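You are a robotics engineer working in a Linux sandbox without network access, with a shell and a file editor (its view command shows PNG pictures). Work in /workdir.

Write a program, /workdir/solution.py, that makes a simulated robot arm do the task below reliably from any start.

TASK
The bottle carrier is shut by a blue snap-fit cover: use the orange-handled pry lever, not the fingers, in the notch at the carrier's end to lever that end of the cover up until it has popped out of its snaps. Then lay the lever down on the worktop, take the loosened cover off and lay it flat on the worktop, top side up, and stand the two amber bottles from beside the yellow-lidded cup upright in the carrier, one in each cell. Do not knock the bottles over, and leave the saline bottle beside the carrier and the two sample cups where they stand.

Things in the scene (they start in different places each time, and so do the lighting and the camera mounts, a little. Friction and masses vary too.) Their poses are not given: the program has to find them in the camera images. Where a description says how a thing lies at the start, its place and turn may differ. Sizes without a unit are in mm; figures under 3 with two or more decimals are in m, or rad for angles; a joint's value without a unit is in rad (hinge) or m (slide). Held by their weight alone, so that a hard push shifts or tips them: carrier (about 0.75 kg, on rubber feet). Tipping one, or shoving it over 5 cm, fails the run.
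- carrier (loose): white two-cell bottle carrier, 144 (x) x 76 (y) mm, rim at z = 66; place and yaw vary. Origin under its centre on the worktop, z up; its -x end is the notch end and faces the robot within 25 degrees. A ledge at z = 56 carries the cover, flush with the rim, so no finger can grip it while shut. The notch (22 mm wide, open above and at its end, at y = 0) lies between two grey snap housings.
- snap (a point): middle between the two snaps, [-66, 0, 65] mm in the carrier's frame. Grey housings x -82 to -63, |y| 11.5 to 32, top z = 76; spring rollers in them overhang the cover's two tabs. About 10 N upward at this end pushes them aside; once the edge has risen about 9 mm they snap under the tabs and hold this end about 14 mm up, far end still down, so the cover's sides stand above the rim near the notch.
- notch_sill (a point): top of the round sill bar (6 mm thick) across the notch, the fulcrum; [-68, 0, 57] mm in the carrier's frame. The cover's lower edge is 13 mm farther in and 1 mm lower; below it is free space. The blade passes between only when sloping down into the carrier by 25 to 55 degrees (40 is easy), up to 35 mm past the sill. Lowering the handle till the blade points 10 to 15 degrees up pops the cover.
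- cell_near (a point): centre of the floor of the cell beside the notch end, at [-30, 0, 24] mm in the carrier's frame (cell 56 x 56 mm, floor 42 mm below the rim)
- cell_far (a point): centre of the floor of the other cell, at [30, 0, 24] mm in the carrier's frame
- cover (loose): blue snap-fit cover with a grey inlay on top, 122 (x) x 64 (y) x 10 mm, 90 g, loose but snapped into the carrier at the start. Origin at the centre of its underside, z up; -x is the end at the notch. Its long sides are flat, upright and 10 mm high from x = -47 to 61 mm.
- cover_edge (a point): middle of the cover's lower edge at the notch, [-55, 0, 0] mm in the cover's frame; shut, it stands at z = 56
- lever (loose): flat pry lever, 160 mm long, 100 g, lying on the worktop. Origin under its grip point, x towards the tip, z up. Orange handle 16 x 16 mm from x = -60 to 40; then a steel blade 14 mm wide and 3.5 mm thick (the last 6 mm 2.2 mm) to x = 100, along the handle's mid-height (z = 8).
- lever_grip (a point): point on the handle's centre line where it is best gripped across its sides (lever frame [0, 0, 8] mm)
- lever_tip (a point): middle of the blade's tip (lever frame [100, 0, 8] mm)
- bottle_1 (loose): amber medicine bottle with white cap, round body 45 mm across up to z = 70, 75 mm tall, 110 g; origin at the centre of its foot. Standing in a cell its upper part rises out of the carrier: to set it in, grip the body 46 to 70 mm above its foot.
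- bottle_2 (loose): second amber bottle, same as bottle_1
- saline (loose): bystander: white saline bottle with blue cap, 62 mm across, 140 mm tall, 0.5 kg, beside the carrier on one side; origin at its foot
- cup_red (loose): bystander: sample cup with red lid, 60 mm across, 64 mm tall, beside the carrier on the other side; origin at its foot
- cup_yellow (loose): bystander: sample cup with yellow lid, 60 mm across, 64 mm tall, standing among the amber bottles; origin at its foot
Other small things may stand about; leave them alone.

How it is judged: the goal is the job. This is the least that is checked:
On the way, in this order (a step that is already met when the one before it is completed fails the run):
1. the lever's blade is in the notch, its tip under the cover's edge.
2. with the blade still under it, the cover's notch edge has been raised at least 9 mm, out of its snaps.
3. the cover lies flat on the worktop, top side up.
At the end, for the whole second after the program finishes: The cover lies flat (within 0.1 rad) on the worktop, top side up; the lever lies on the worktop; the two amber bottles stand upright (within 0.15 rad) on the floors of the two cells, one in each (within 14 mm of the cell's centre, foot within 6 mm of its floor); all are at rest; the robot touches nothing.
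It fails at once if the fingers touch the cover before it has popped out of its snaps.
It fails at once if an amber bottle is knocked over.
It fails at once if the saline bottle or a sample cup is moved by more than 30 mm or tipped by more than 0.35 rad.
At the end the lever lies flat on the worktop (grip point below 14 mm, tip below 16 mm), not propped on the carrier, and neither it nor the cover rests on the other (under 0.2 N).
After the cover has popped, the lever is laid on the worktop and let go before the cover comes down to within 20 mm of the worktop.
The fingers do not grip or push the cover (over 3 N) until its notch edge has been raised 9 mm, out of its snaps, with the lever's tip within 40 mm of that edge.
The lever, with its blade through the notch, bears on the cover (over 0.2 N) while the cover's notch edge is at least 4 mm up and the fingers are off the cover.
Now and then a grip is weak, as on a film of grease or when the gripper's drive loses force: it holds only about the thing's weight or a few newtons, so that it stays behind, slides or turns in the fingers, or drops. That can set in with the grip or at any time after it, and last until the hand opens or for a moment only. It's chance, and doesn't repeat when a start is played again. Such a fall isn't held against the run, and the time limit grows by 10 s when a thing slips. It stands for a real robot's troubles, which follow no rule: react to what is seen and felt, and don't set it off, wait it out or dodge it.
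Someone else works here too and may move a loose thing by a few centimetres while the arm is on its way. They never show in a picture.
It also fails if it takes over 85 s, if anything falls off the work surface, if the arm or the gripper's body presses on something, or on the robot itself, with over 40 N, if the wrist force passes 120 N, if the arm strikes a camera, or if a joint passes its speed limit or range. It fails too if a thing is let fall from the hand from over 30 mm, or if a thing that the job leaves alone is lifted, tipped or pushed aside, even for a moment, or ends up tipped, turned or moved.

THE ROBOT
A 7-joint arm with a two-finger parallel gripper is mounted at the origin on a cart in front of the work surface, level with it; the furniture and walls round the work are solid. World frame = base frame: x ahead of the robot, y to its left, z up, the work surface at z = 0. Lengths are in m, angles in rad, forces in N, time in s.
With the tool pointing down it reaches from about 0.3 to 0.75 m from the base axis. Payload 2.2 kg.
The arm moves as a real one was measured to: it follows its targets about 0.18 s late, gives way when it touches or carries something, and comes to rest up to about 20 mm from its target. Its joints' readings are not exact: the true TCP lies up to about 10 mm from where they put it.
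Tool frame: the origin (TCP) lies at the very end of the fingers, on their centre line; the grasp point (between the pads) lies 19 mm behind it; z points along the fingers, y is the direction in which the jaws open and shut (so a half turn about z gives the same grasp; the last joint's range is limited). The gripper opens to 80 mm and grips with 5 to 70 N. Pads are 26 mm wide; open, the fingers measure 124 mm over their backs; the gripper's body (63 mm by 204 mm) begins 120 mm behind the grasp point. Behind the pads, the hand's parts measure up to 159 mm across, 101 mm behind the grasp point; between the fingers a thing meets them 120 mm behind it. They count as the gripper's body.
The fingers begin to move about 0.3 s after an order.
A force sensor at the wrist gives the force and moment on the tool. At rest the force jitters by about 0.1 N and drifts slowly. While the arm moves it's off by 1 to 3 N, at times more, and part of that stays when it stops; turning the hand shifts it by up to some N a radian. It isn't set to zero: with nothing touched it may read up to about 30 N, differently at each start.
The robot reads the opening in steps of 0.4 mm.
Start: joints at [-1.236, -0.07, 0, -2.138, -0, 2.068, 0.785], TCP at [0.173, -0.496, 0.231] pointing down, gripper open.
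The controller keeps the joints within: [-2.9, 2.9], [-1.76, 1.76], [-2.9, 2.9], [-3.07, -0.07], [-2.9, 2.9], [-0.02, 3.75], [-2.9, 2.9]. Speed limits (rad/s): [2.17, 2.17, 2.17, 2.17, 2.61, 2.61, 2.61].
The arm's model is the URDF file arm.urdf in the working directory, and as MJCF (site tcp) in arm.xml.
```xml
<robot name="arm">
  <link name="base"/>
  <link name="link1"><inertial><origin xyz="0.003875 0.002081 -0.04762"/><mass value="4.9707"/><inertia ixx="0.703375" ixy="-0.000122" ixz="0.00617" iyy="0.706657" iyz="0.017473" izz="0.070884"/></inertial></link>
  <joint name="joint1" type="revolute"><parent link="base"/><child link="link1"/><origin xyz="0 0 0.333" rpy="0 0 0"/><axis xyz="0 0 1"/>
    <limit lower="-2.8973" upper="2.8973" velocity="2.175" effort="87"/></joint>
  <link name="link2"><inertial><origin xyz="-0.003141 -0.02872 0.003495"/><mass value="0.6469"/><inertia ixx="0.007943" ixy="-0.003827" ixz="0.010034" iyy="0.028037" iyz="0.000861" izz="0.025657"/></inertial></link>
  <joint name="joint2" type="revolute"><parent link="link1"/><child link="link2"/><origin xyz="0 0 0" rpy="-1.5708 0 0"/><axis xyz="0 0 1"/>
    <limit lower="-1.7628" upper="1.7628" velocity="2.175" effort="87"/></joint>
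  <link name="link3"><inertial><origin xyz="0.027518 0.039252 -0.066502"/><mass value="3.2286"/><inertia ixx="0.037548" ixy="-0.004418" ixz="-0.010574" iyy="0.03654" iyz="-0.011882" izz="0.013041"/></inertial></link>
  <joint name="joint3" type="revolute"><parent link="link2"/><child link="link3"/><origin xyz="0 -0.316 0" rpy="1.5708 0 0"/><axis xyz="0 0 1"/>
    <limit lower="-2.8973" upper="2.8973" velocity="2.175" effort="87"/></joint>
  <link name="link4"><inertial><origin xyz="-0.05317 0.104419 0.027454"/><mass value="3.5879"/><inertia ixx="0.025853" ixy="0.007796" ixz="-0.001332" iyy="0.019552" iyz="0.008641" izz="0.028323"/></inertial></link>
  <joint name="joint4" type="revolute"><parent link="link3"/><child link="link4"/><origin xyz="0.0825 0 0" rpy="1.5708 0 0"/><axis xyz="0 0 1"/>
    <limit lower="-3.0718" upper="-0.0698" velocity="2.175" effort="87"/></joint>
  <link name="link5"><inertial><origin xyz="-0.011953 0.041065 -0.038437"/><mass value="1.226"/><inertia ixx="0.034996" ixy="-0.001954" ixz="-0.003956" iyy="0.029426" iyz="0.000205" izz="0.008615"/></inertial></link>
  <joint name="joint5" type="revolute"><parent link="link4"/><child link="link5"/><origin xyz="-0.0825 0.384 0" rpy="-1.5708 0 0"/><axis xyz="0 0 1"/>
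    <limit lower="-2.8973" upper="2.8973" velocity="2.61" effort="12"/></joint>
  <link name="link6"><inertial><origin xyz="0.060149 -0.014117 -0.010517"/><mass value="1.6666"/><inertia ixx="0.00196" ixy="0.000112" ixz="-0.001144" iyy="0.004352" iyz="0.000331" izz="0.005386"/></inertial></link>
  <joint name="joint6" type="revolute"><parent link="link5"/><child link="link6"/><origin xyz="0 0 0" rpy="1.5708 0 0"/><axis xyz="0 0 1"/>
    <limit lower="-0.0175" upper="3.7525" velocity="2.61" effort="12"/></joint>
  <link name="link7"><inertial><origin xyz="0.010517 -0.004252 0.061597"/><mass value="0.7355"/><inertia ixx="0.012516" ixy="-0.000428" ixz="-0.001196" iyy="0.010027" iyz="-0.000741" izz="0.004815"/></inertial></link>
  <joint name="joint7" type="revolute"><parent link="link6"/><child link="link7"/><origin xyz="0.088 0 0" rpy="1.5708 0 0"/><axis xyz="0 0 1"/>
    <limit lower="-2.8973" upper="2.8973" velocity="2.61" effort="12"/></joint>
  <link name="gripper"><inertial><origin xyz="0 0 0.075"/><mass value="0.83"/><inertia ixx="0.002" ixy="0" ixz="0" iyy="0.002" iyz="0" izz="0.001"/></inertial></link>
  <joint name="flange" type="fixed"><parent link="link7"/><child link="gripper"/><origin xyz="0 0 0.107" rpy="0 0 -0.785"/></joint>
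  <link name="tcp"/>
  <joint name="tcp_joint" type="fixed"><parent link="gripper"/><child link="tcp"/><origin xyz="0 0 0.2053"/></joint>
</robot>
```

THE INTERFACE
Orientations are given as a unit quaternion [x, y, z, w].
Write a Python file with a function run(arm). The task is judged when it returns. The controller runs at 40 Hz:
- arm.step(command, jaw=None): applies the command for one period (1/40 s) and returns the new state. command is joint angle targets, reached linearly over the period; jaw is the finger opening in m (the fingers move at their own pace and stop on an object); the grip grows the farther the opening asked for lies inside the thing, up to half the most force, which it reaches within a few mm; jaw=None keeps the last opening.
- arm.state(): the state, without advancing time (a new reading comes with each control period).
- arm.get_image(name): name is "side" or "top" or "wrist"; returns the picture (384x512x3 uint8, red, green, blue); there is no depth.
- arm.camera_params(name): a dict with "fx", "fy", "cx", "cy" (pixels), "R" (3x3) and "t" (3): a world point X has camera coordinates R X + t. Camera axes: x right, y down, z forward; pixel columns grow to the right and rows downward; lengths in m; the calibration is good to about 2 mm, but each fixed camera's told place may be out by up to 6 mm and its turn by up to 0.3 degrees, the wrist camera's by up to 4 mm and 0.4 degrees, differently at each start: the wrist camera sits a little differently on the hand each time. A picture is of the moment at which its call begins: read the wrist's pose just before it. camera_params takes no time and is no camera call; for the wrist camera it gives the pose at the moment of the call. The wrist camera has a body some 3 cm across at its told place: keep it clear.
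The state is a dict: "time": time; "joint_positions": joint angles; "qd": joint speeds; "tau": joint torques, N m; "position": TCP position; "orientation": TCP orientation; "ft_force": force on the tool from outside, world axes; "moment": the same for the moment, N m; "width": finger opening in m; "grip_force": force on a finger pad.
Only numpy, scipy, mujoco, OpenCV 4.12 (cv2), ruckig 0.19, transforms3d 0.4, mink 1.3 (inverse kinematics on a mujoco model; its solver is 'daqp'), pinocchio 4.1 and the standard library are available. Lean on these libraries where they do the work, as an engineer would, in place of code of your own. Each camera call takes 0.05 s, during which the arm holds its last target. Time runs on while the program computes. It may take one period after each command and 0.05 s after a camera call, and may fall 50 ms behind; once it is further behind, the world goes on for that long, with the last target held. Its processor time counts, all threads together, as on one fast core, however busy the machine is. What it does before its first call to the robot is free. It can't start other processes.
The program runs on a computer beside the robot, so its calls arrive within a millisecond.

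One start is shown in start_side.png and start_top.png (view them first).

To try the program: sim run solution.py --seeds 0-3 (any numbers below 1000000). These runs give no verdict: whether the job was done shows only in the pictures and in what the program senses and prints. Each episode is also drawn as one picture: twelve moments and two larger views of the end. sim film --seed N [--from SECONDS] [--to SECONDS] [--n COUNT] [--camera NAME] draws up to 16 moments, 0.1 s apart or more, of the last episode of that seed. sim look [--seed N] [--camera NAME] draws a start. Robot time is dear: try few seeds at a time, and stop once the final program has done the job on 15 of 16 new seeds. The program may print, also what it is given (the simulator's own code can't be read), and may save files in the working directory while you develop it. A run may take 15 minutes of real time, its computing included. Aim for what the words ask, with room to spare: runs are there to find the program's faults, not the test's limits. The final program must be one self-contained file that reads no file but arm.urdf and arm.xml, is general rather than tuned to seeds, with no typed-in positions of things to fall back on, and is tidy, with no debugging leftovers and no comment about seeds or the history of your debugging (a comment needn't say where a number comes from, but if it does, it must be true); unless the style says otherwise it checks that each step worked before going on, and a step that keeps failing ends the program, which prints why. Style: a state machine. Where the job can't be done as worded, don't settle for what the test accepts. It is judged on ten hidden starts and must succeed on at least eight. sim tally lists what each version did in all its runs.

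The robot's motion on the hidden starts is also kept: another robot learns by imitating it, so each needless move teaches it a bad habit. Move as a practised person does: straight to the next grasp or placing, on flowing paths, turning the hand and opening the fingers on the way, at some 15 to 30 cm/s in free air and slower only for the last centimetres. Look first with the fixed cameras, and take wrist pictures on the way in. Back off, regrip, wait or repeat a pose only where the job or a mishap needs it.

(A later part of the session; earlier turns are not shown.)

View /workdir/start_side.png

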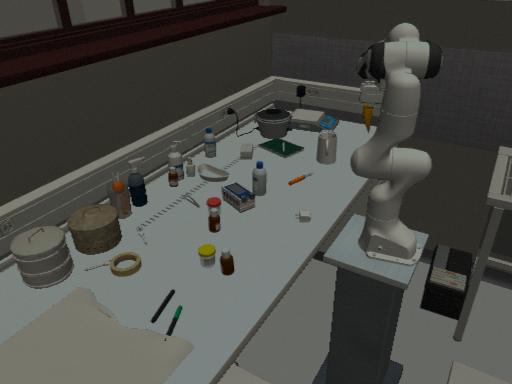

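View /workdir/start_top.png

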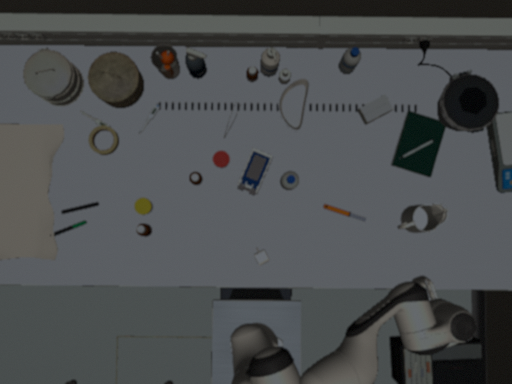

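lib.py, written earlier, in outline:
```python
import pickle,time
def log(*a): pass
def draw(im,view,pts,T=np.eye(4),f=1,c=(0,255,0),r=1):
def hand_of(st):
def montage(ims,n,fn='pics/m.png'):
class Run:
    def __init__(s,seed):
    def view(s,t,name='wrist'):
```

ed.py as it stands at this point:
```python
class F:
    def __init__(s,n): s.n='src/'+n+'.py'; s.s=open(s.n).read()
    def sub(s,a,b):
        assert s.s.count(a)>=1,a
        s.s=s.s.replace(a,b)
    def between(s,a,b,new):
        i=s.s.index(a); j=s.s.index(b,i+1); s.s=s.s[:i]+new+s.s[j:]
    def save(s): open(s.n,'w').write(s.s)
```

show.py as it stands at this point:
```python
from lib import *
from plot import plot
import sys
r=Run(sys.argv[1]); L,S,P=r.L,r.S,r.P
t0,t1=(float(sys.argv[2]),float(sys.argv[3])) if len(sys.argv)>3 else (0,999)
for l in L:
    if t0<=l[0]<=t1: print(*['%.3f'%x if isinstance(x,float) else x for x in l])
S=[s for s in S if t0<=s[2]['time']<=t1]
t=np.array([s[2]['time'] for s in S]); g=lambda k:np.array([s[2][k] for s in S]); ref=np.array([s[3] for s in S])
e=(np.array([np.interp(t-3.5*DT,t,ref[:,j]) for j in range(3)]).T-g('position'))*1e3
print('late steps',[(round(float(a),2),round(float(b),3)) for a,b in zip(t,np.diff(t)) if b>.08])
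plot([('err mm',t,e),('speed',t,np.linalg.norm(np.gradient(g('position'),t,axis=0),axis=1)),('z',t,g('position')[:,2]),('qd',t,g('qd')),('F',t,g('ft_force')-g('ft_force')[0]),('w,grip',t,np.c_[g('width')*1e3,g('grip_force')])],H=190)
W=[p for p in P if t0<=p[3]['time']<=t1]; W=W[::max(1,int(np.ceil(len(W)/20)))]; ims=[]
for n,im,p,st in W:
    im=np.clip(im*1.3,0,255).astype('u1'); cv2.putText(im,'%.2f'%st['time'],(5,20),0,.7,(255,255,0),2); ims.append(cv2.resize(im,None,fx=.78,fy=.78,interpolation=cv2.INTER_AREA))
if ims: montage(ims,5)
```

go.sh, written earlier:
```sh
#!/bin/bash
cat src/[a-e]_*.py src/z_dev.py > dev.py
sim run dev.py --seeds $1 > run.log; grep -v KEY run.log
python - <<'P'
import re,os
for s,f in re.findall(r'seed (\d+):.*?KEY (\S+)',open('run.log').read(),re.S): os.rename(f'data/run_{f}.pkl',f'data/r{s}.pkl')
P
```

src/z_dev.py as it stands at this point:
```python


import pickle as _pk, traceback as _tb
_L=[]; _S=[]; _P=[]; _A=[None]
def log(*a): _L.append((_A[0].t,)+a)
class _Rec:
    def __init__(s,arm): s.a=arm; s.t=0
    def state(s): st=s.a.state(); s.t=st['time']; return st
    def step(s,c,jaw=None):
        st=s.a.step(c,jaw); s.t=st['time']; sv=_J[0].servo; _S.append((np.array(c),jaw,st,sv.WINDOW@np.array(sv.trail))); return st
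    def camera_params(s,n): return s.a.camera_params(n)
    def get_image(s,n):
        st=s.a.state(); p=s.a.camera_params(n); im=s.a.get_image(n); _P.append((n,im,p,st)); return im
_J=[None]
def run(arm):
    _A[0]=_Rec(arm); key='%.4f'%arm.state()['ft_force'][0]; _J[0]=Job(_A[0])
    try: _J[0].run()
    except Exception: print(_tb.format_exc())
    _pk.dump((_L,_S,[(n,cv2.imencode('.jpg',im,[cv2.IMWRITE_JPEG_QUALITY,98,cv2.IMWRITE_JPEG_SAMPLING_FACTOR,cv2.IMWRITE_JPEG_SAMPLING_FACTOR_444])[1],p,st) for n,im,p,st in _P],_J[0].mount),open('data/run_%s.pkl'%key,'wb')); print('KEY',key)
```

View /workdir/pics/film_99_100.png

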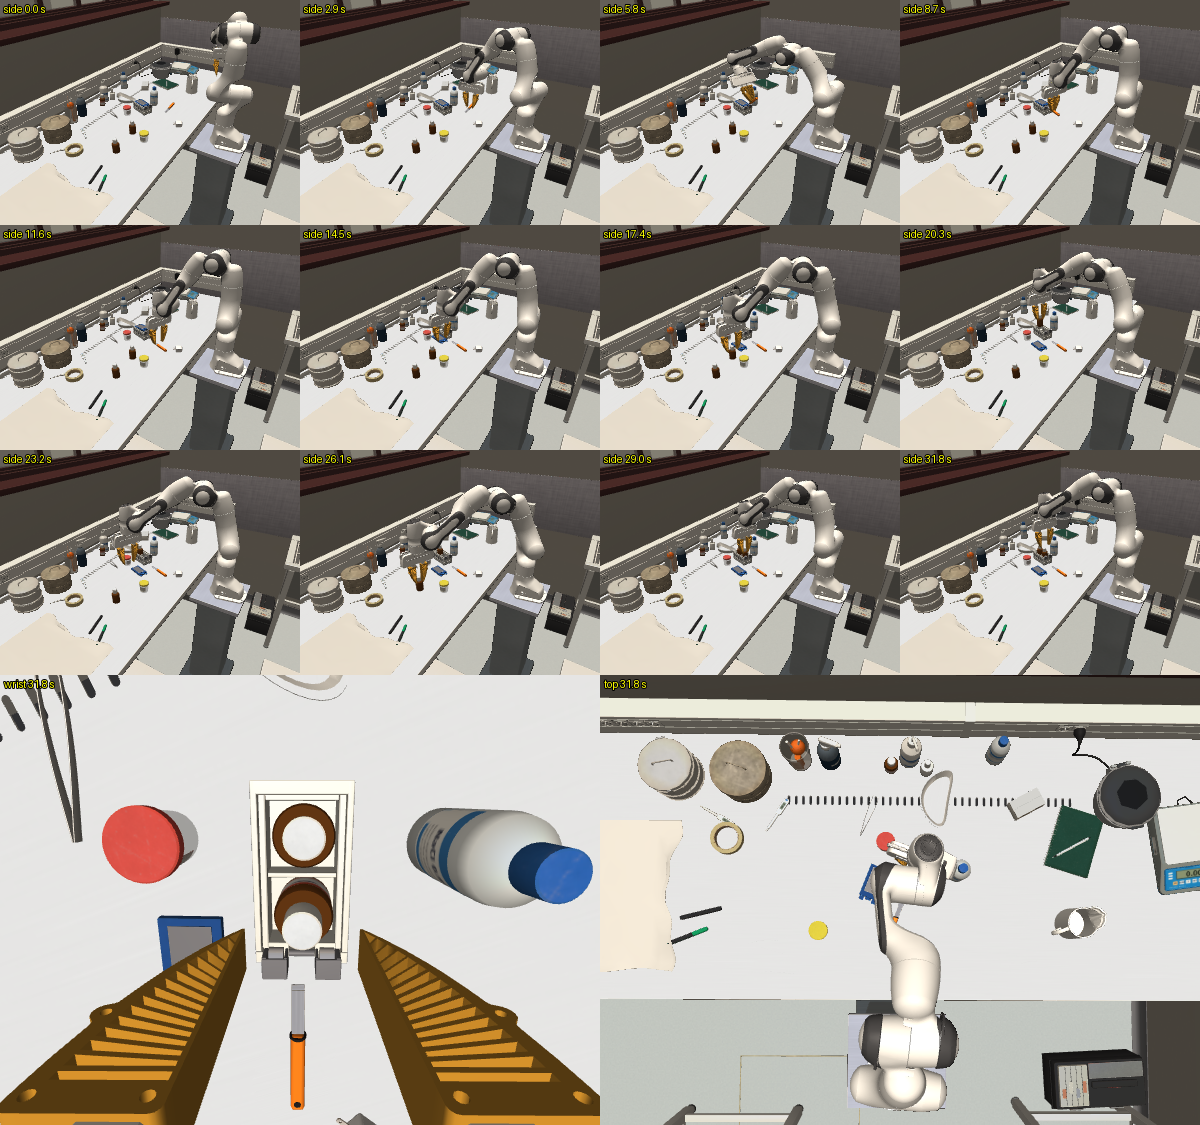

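```bash
cd /workdir && grep -E "^seed .*ran|KEY" run.log | paste - - | awk '{print $2,$NF}'; python - <<'E'
from lib import *
for s in (100,101,102,103,44):
    r=Run(s); print(s,[(l[2],round(l[0],1)) for l in r.L if l[1]=='state'])
E
```

```text
58: 9.3183
44: 13.2045
100: 20.9659
101: 18.4845
102: 18.0864
103: 4.1744
100 [('survey', 0.0), ('take_lever', 0.2), ('insert_blade', 3.3), ('pry', 6.7), ('lay_lever', 9.0), ('take_cover', 11.1), ('lay_cover', 13.3), ('take_bottle', 15.7), ('seat_bottle', 18.0), ('take_bottle', 21.5), ('seat_bottle', 25.3), ('finish', 29.6)]
101 [('survey', 0.0), ('take_lever', 0.2), ('insert_blade', 2.9), ('pry', 5.7), ('lay_lever', 8.0), ('take_cover', 10.4), ('lay_cover', 12.5), ('take_bottle', 15.2), ('seat_bottle', 17.5), ('take_bottle', 21.2), ('seat_bottle', 24.7), ('finish', 28.7)]
102 [('survey', 0.0), ('take_lever', 0.2), ('insert_blade', 2.8), ('pry', 6.1), ('lay_lever', 8.4), ('take_cover', 10.9), ('lay_cover', 12.9), ('take_bottle', 15.5), ('seat_bottle', 17.8), ('take_bottle', 21.2), ('seat_bottle', 24.7), ('finish', 28.3)]
103 [('survey', 0.0), ('take_lever', 0.2), ('insert_blade', 3.4), ('put_down', 3.6), ('find_again', 4.5), ('take_lever', 4.7), ('insert_blade', 5.3), ('pry', 9.1), ('lay_lever', 11.3), ('take_cover', 14.0), ('lay_cover', 16.1), ('take_bottle', 18.9), ('seat_bottle', 21.2), ('take_bottle', 24.0), ('seat_bottle', 27.2), ('finish', 30.6)]
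44 [('survey', 0.0), ('take_lever', 0.2), ('insert_blade', 3.4), ('pry', 6.7), ('lay_lever', 9.0), ('take_cover', 11.1), ('lay_cover', 13.3), ('put_down', 13.5), ('find_again', 14.3), ('take_cover', 14.5), ('lay_cover', 15.1), ('take_bottle', 17.5), ('seat_bottle', 20.2), ('take_bottle', 24.1), ('seat_bottle', 27.4), ('finish', 31.4)]
```

```bash
cd /workdir && python - <<'E'
from ed import F
f=F('z_dev')
f.sub("        st=s.a.step(c,jaw);","""        for t0,dur,w in s.inj:
            if t0-.3<=s.t<t0-.3+dur: jaw=w
        st=s.a.step(c,jaw);""")
f.sub("s.a=arm; s.t=0","s.a=arm; s.t=0; s.inj=INJ.get('%.4f'%arm.state()['ft_force'][0],[])")
f.sub("class _Rec:","INJ={}\n#INJ\nclass _Rec:")
f.save()
E
sed -i 's|^cat src.*|cat src/[a-e]_*.py src/z_dev.py \| sed "s/^#INJ/INJ={$INJ}/" > dev.py|' go.sh
INJ="'20.9659':[(4.3,.25,.018)],'18.4845':[(7.2,.25,.018)],'18.0864':[(13.6,.25,.067)],'4.1744':[(21.7,.25,.048)]" ./go.sh 100-103
```

```text
seed 100: ran (37.88 s, 1.38 s of it while the program computed)
  peaks (forces smoothed over 0.04 s; joint_speed as a share of its limit): {'wrist_N': 12.22, 'joint_speed': 0.77}
  printed:
    4.4 s, insert_blade: the grip on the lever is weak
    4.7 s, put_down: the lever slipped out
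    8.5 s, look_from_top: the lever was not where it was dropped
    10.9 s, take_lever: cannot see the lever
    14.2 s, look_from_top: the lever was not where it was dropped
    20.0 s, insert_blade: the blade did not go in
    21.9 s, insert_blade: the grip on the lever is weak
    28.5 s, look_from_top: the lever was not where it was dropped
    34.3 s, insert_blade: the blade did not go in
    36.5 s, insert_blade: the blade did not go in
    Stopped: insert_blade keeps failing (the blade did not go in).
seed 101: ran (33.26 s, 0.23 s of it while the program computed)
  peaks (forces smoothed over 0.04 s; joint_speed as a share of its limit): {'wrist_N': 11.14, 'joint_speed': 0.72}
  printed:
    8.5 s, pry: the cover has not popped
    9.1 s, pry: the cover has not popped
    Done after 31.8 s.
seed 102: ran (37.42 s, 1.92 s of it while the program computed)
  peaks (forces smoothed over 0.04 s; joint_speed as a share of its limit): {'wrist_N': 5.04, 'joint_speed': 0.66}; upsets: ['lever was moved 26 mm at 1.0 s']
  printed:
    14.0 s, lay_cover: the cover slipped out
    18.1 s, look_from_top: the cover was not where it was dropped
    22.6 s, look_from_top: the cover was not where it was dropped
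    27.1 s, look_from_top: the cover was not where it was dropped
    31.5 s, look_from_top: the cover was not where it was dropped
    36.0 s, look_from_top: the cover was not where it was dropped
    Stopped: look_from_top keeps failing (the cover was not where it was dropped).
seed 103: ran (30.59 s, 0.19 s of it while the program computed)
  peaks (forces smoothed over 0.04 s; joint_speed as a share of its limit): {'wrist_N': 9.28, 'joint_speed': 0.74}; upsets: ['lever was moved 18 mm at 1.4 s']
  printed:
    Done after 29.2 s.
seed 100 drawn, picture: /workdir/pics/film_103_100.png
seed 101 drawn, picture: /workdir/pics/film_103_101.png
seed 102 drawn, picture: /workdir/pics/film_103_102.png
seed 103 drawn, picture: /workdir/pics/film_103_103.png
4 run
```

```bash
cd /workdir && python show.py 100 4 20 | grep -v held
```

View /workdir/pics/film_103_100.png

View /workdir/pics/film_103_102.png

```text
4.100 locate blue 0.266 0.227 [ 0.6378 -0.0717 -0.     -0.2432 -0.      0.    ]
4.350 locate blue 0.385 0.852 [ 0.6394 -0.0736 -0.001  -0.3775 -0.      0.    ]
4.400 state put_down
4.725 state find_again
5.425 locate orange 0.000 0.200 [ 0.5166 -0.0225  0.087  -0.3879  0.5269 -0.0052]
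5.425 locate orange 0.000 0.186 [ 0.5087 -0.0187  0.0722 -0.3958  0.2986 -0.0051]
5.425 locate orange 0.000 0.143 [ 0.5063 -0.0157  0.0516 -0.4187  0.0254 -0.    ]
5.425 locate orange 0.000 0.143 [ 0.512  -0.0167  0.0276 -0.4369 -0.2988  0.0184]
5.425 locate orange 0.761 0.708 [ 0.4308 -0.1542 -0.0024 -2.3424 -0.      0.    ]
5.425 locate orange 0.760 0.688 [ 0.4325 -0.1524 -0.0056 -2.3427  0.0995  0.    ]
5.425 locate orange 0.769 0.627 [ 0.4485 -0.136   0.0004  0.7991  0.0169  0.    ]
5.425 locate orange 0.484 0.477 [ 0.4496 -0.1353  0.0638 -2.3407  0.0417 -0.    ]
6.425 locate orange 0.000 0.171 [ 0.5094 -0.0339  0.0838 -0.2135  0.4666  0.0818]
6.425 locate orange 0.000 0.186 [ 0.5077 -0.0192  0.0723 -0.373   0.2963  0.0012]
6.425 locate orange 0.000 0.171 [ 0.5059 -0.0157  0.0528 -0.4081  0.0408  0.    ]
6.425 locate orange 0.000 0.171 [ 0.5106 -0.0276  0.023  -0.3201 -0.3675 -0.0177]
6.425 locate orange 0.881 0.654 [ 0.4303 -0.1559 -0.0013 -2.348  -0.      0.    ]
6.425 locate orange 0.906 0.736 [ 0.4305 -0.1553 -0.0067 -2.35    0.0643 -0.    ]
6.425 locate orange 0.834 0.731 [ 0.4353 -0.1514  0.007  -2.3498  0.0051 -0.    ]
6.425 locate orange 0.823 0.608 [ 0.442  -0.1461  0.0272 -2.371   0.1892  0.    ]
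6.425 state look_from_top
8.475 state find_again
8.550 locate orange 0.644 0.771 [ 0.4557 -0.143   0.0029  0.819  -0.      0.    ]
8.550 locate orange 0.629 0.786 [ 0.4557 -0.1381  0.0078  0.8103  0.0112  0.    ]
8.550 locate orange 0.572 0.714 [ 0.4555 -0.1152  0.0316  0.8545 -0.059   0.    ]
8.550 locate orange 0.537 0.529 [ 0.4548 -0.0878  0.0597  0.8926 -0.1294  0.    ]
8.550 state take_lever
8.883 locate orange 0.661 0.729 [ 0.4566 -0.145   0.      0.8197 -0.      0.    ]
9.133 locate orange 0.656 0.757 [ 0.4573 -0.1454  0.      0.8118 -0.      0.    ]
9.383 locate orange 0.766 0.743 [ 0.4553 -0.1428  0.      0.7968 -0.      0.    ]
9.633 locate orange 0.797 0.757 [ 0.4536 -0.1406  0.      0.7849 -0.      0.    ]
9.883 locate orange 0.516 0.640 [ 0.4515 -0.138   0.      0.7683 -0.      0.    ]
10.133 locate orange 0.295 0.425 [ 0.4489 -0.1346 -0.0001  0.6916 -0.      0.    ]
10.283 locate orange 0.391 0.463 [ 0.4491 -0.1348 -0.0001  0.733  -0.      0.    ]
10.433 locate orange 0.879 0.471 [ 0.4501 -0.1355  0.0009  0.7586 -0.      0.    ]
10.583 locate orange 0.984 0.443 [ 0.4476 -0.1328  0.0008  0.8492 -0.      0.    ]
10.733 locate orange 0.912 0.471 [ 0.447  -0.132   0.0007  0.845  -0.      0.    ]
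10.883 locate orange 0.910 0.471 [ 0.4472 -0.132   0.0011  0.8456 -0.      0.    ]
10.883 grip unseen 0.044 0.000 [-0.0124  0.     -0.0536 -0.0003  0.0005 -0.001 ]
10.883 state find_again
10.958 locate orange -0.056 0.111 [ 0.5117 -0.0288  0.0832 -0.3004  0.4668  0.0386]
10.958 locate orange 0.000 0.074 [ 0.5071 -0.0261  0.0669 -0.3147  0.2339  0.0173]
10.958 locate orange 0.000 0.074 [ 0.507  -0.0227  0.0485 -0.3567 -0.0169  0.    ]
10.958 locate orange 0.000 0.054 [ 0.5116 -0.0218  0.0282 -0.3994 -0.2974  0.0068]
10.958 locate orange 0.917 0.671 [ 0.4475 -0.1333  0.0001  0.8027 -0.      0.    ]
10.958 locate orange 0.842 0.629 [ 0.4342 -0.147  -0.0003 -2.3373 -0.0279  0.    ]
10.958 locate orange 0.842 0.629 [ 0.4346 -0.1467  0.0005 -2.338  -0.0176  0.    ]
10.958 locate orange 0.833 0.514 [ 0.4379 -0.1437  0.0068 -2.3333 -0.1022  0.    ]
12.250 locate orange 0.000 0.157 [ 0.5085 -0.021   0.0955 -0.3485  0.5716  0.0145]
12.250 locate orange 0.000 0.171 [ 0.509  -0.0184  0.0725 -0.3815  0.3024 -0.0011]
12.250 locate orange 0.000 0.171 [ 0.5019 -0.0281  0.0454 -0.279  -0.0582  0.    ]
12.250 locate orange 0.000 0.186 [ 0.5097 -0.0274  0.0235 -0.3191 -0.357  -0.018 ]
12.250 locate orange 0.971 0.657 [ 0.446  -0.1385 -0.0015  0.8353 -0.      0.    ]
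12.250 locate orange 0.985 0.700 [ 0.4462 -0.1391 -0.0025  0.7989  0.0176  0.    ]
12.250 locate orange 0.966 0.629 [ 0.4468 -0.1378 -0.0002  0.8395  0.2292  0.    ]
12.250 locate orange 0.955 0.614 [ 0.4384 -0.1476  0.0202 -2.3454  0.1538  0.    ]
12.250 state look_from_top
14.242 state find_again
14.317 locate orange 0.648 0.771 [ 0.4556 -0.1423  0.0035  0.8191 -0.      0.    ]
14.317 locate orange 0.637 0.800 [ 0.4556 -0.1401  0.0057  0.8069  0.017   0.    ]
14.317 locate orange 0.585 0.714 [ 0.4552 -0.1192  0.0277  0.8558 -0.0616  0.    ]
14.317 locate orange 0.548 0.529 [ 0.4548 -0.0872  0.0602  0.8917 -0.1305  0.    ]
14.317 state take_lever
14.650 locate orange 0.659 0.729 [ 0.4567 -0.1449  0.      0.8182 -0.      0.    ]
14.900 locate orange 0.669 0.757 [ 0.4572 -0.1453  0.      0.8068 -0.      0.    ]
15.150 locate orange 0.766 0.757 [ 0.4552 -0.1425  0.      0.7963 -0.      0.    ]
15.400 locate orange 0.693 0.794 [ 0.4535 -0.1403  0.      0.7867 -0.      0.    ]
15.650 locate orange 0.494 0.653 [ 0.4513 -0.1377  0.      0.7616 -0.      0.    ]
15.800 locate orange 0.366 0.595 [ 0.4502 -0.1362  0.      0.7547 -0.      0.    ]
15.950 locate orange 0.357 0.378 [ 0.4476 -0.133  -0.0001  0.6661 -0.      0.    ]
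16.100 locate orange 0.678 0.509 [ 0.4509 -0.1361  0.0012  0.7728 -0.      0.    ]
16.350 locate orange 0.987 0.443 [ 0.4493 -0.1338  0.0001  0.7547 -0.      0.    ]
17.175 grip arrived 0.014 33.545 [-0.0119  0.0006 -0.0042 -0.0021 -0.0019  0.0008]
17.175 state insert_blade
17.250 locate blue 0.023 0.202 [ 0.6389 -0.0678 -0.001  -0.3227 -0.      0.    ]
17.500 locate blue 0.023 0.227 [ 0.6392 -0.0678 -0.001  -0.3227 -0.      0.    ]
17.750 locate blue 0.151 0.404 [ 0.6403 -0.0712 -0.0011 -0.374  -0.      0.    ]
18.000 locate blue 0.371 0.841 [ 0.6393 -0.0736 -0.0017 -0.3701 -0.      0.    ]
18.250 locate blue 0.399 1.000 [ 0.6414 -0.078   0.0005 -0.384  -0.      0.    ]
18.500 locate blue 0.485 1.000 [ 0.6414 -0.0796  0.0008 -0.3855 -0.      0.    ]
18.650 locate blue 0.505 1.000 [ 0.6408 -0.081   0.0006 -0.388  -0.      0.    ]
18.800 locate blue 0.527 1.000 [ 0.64   -0.0817  0.0004 -0.3892 -0.      0.    ]
19.050 locate blue 0.593 0.909 [ 0.6389 -0.0811 -0.0016 -0.3758 -0.      0.    ]
19.300 locate blue 0.593 0.914 [ 0.6385 -0.0797 -0.0018 -0.3697 -0.      0.    ]
19.550 locate blue 0.593 0.900 [ 0.6386 -0.0795 -0.0015 -0.3691 -0.      0.    ]
19.800 locate blue 0.593 0.861 [ 0.6395 -0.0793 -0.0014 -0.3677 -0.      0.    ]
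late steps [(5.38, 0.225), (6.38, 0.225), (8.5, 0.208), (10.91, 0.242), (12.2, 0.242), (14.27, 0.183)]
```

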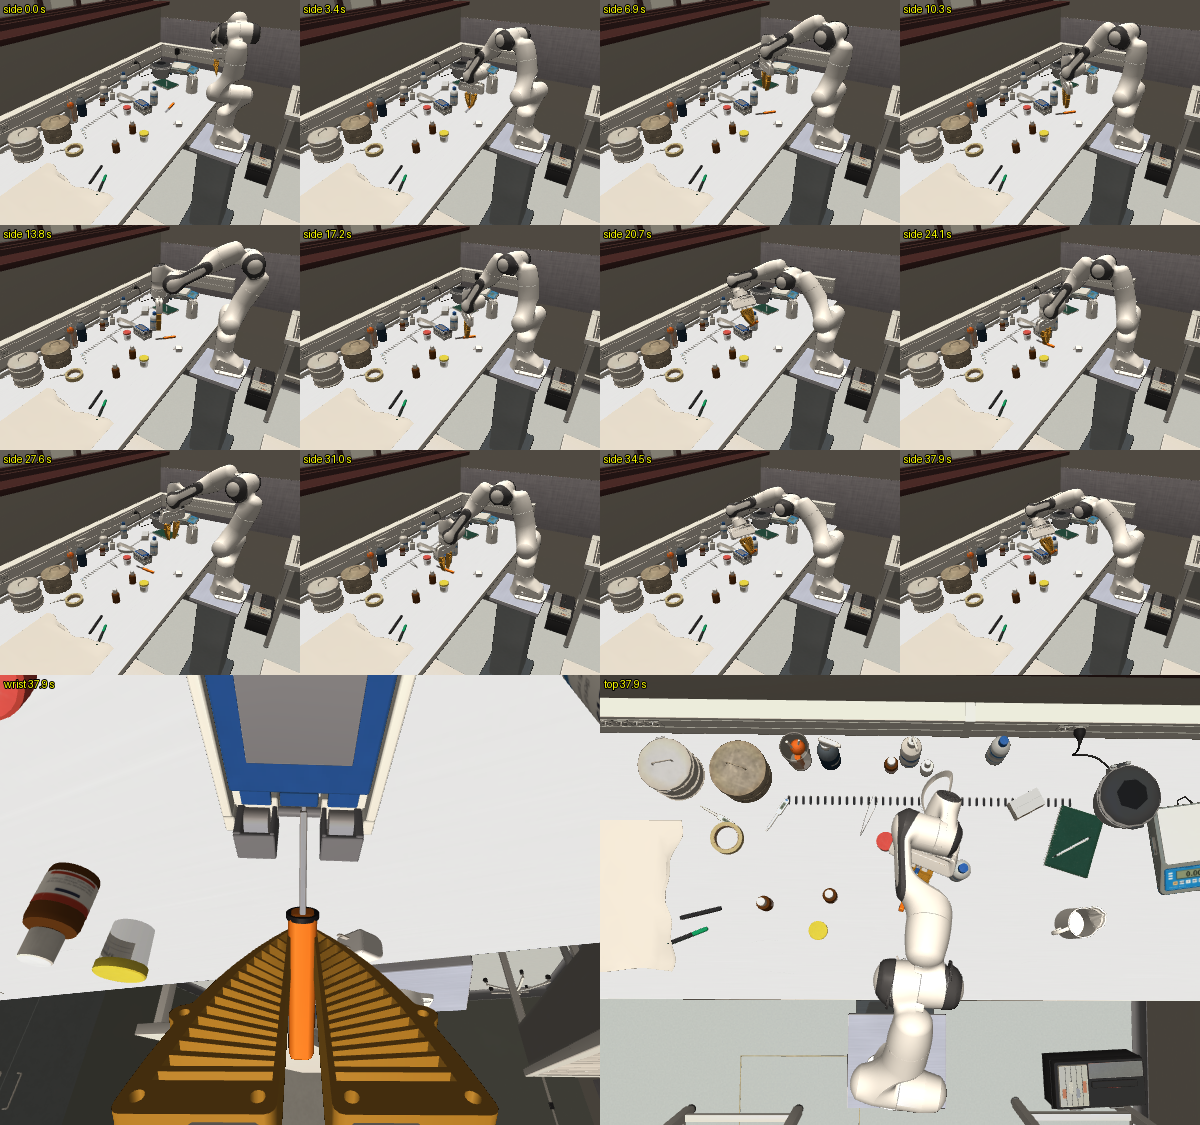

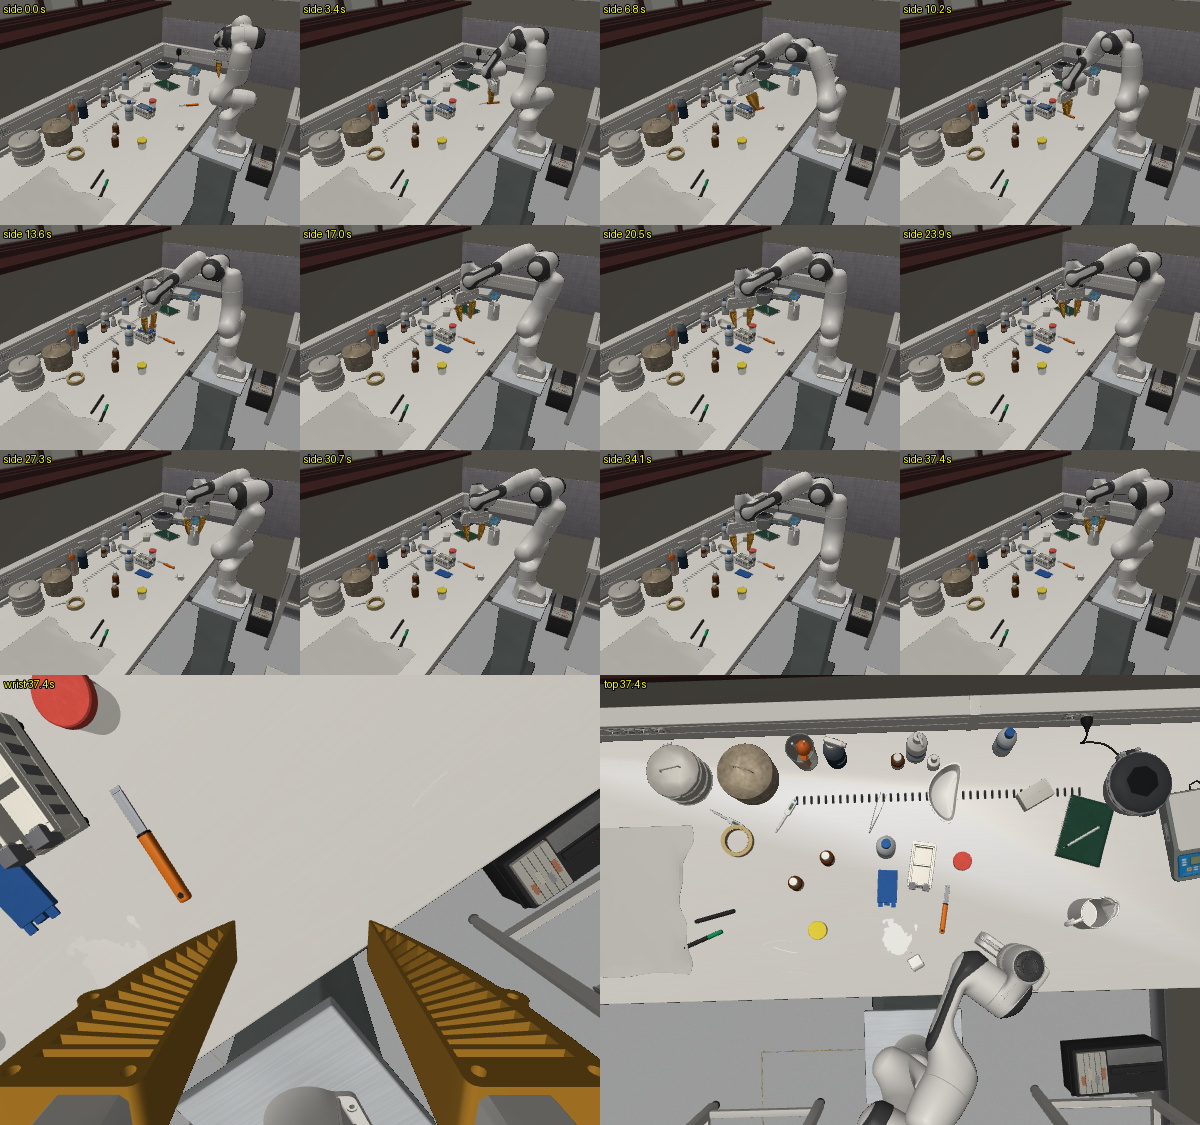

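```bash
cd /workdir && cat > t_side.py <<'E'
from lib import *
SIDE=Shape("orange",LEVER.inside,LEVER.outside,HANDLE_ENDS+mirrored((34,7.7,8),(-54,7.7,8),WARM_INSIDE,16)+mirrored((93,1.9,9),(46,1.9,9),ANY,13))
r=Run(100); ims=[]
for t in (5.35,6.35,8.5,9.6,10.4,10.9,12.2):
    v=r.view(t); g=frame(.449,-.135,0,.8)
    o=[]
    for sh in (LEVER,SIDE):
        T,s=locate(v,sh,frame(.46,-.16,0,.3),(0.02,0.02,0.005,.3,0,0),.1,np.arange(-15,16)*.2); o.append((round(float(s),2),coords(T)[:4]))
    print(t,o); ims.append(zoom(v,v.project(T[:3,3]),3,(500,500),[(SIDE.edges,T)],1.1))
montage(ims,4)
for seed in (101,44,58):
  r=Run(seed)
  for t in (1.3,1.8,2.3):
    v=r.view(t); g=[l for l in r.L if l[1]=='locate' and l[0]<2.6][-1][5]
    print(seed,t,[round(float(locate(v,sh,frame(*g[:2],0,g[3]),(0.02,0.02,0.005,.3,0,0),.1,np.arange(-15,16)*.2)[1]),2) for sh in (LEVER,SIDE)])
E
python t_side.py
```

View /workdir/pics/m.png

```text
5.35 [(0.96, array([ 0.4311, -0.1539, -0.0013, -2.3419])), (1.0, array([ 0.4311, -0.1539, -0.0013, -2.3419]))]
6.35 [(0.65, array([ 0.4303, -0.1559, -0.0011, -2.3478])), (1.0, array([ 0.4471, -0.1389, -0.0004,  0.791 ]))]
8.5 [(0.79, array([ 0.4559, -0.1435,  0.002 ,  0.8187])), (0.71, array([ 0.4561, -0.1431,  0.0021,  0.8222]))]
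9.6 [(0.81, array([ 0.4534, -0.1398,  0.0015,  0.785 ])), (0.84, array([ 0.4356, -0.1579,  0.0011, -2.3369]))]
10.4 [(0.0, array([ 0.4305, -0.1551, -0.0114, -2.3339])), (0.66, array([ 0.4496, -0.135 ,  0.001 ,  0.8151]))]
10.9 [(0.0, array([ 0.4294, -0.1514, -0.0087, -2.3389])), (1.0, array([ 0.448 , -0.1328,  0.0008,  0.8012]))]
12.2 [(0.69, array([ 0.4465, -0.1389, -0.0016,  0.7975])), (1.0, array([ 0.4468, -0.1388, -0.0006,  0.7936]))]
101 1.3 [0.0, 0.0]
101 1.8 [1.0, 0.0]
101 2.3 [1.0, 0.0]
44 1.3 [0.9, 1.0]
44 1.8 [1.0, 1.0]
44 2.3 [0.98, 0.93]
58 1.3 [0.0, 0.0]
58 1.8 [1.0, 0.0]
58 2.3 [1.0, 0.0]
```

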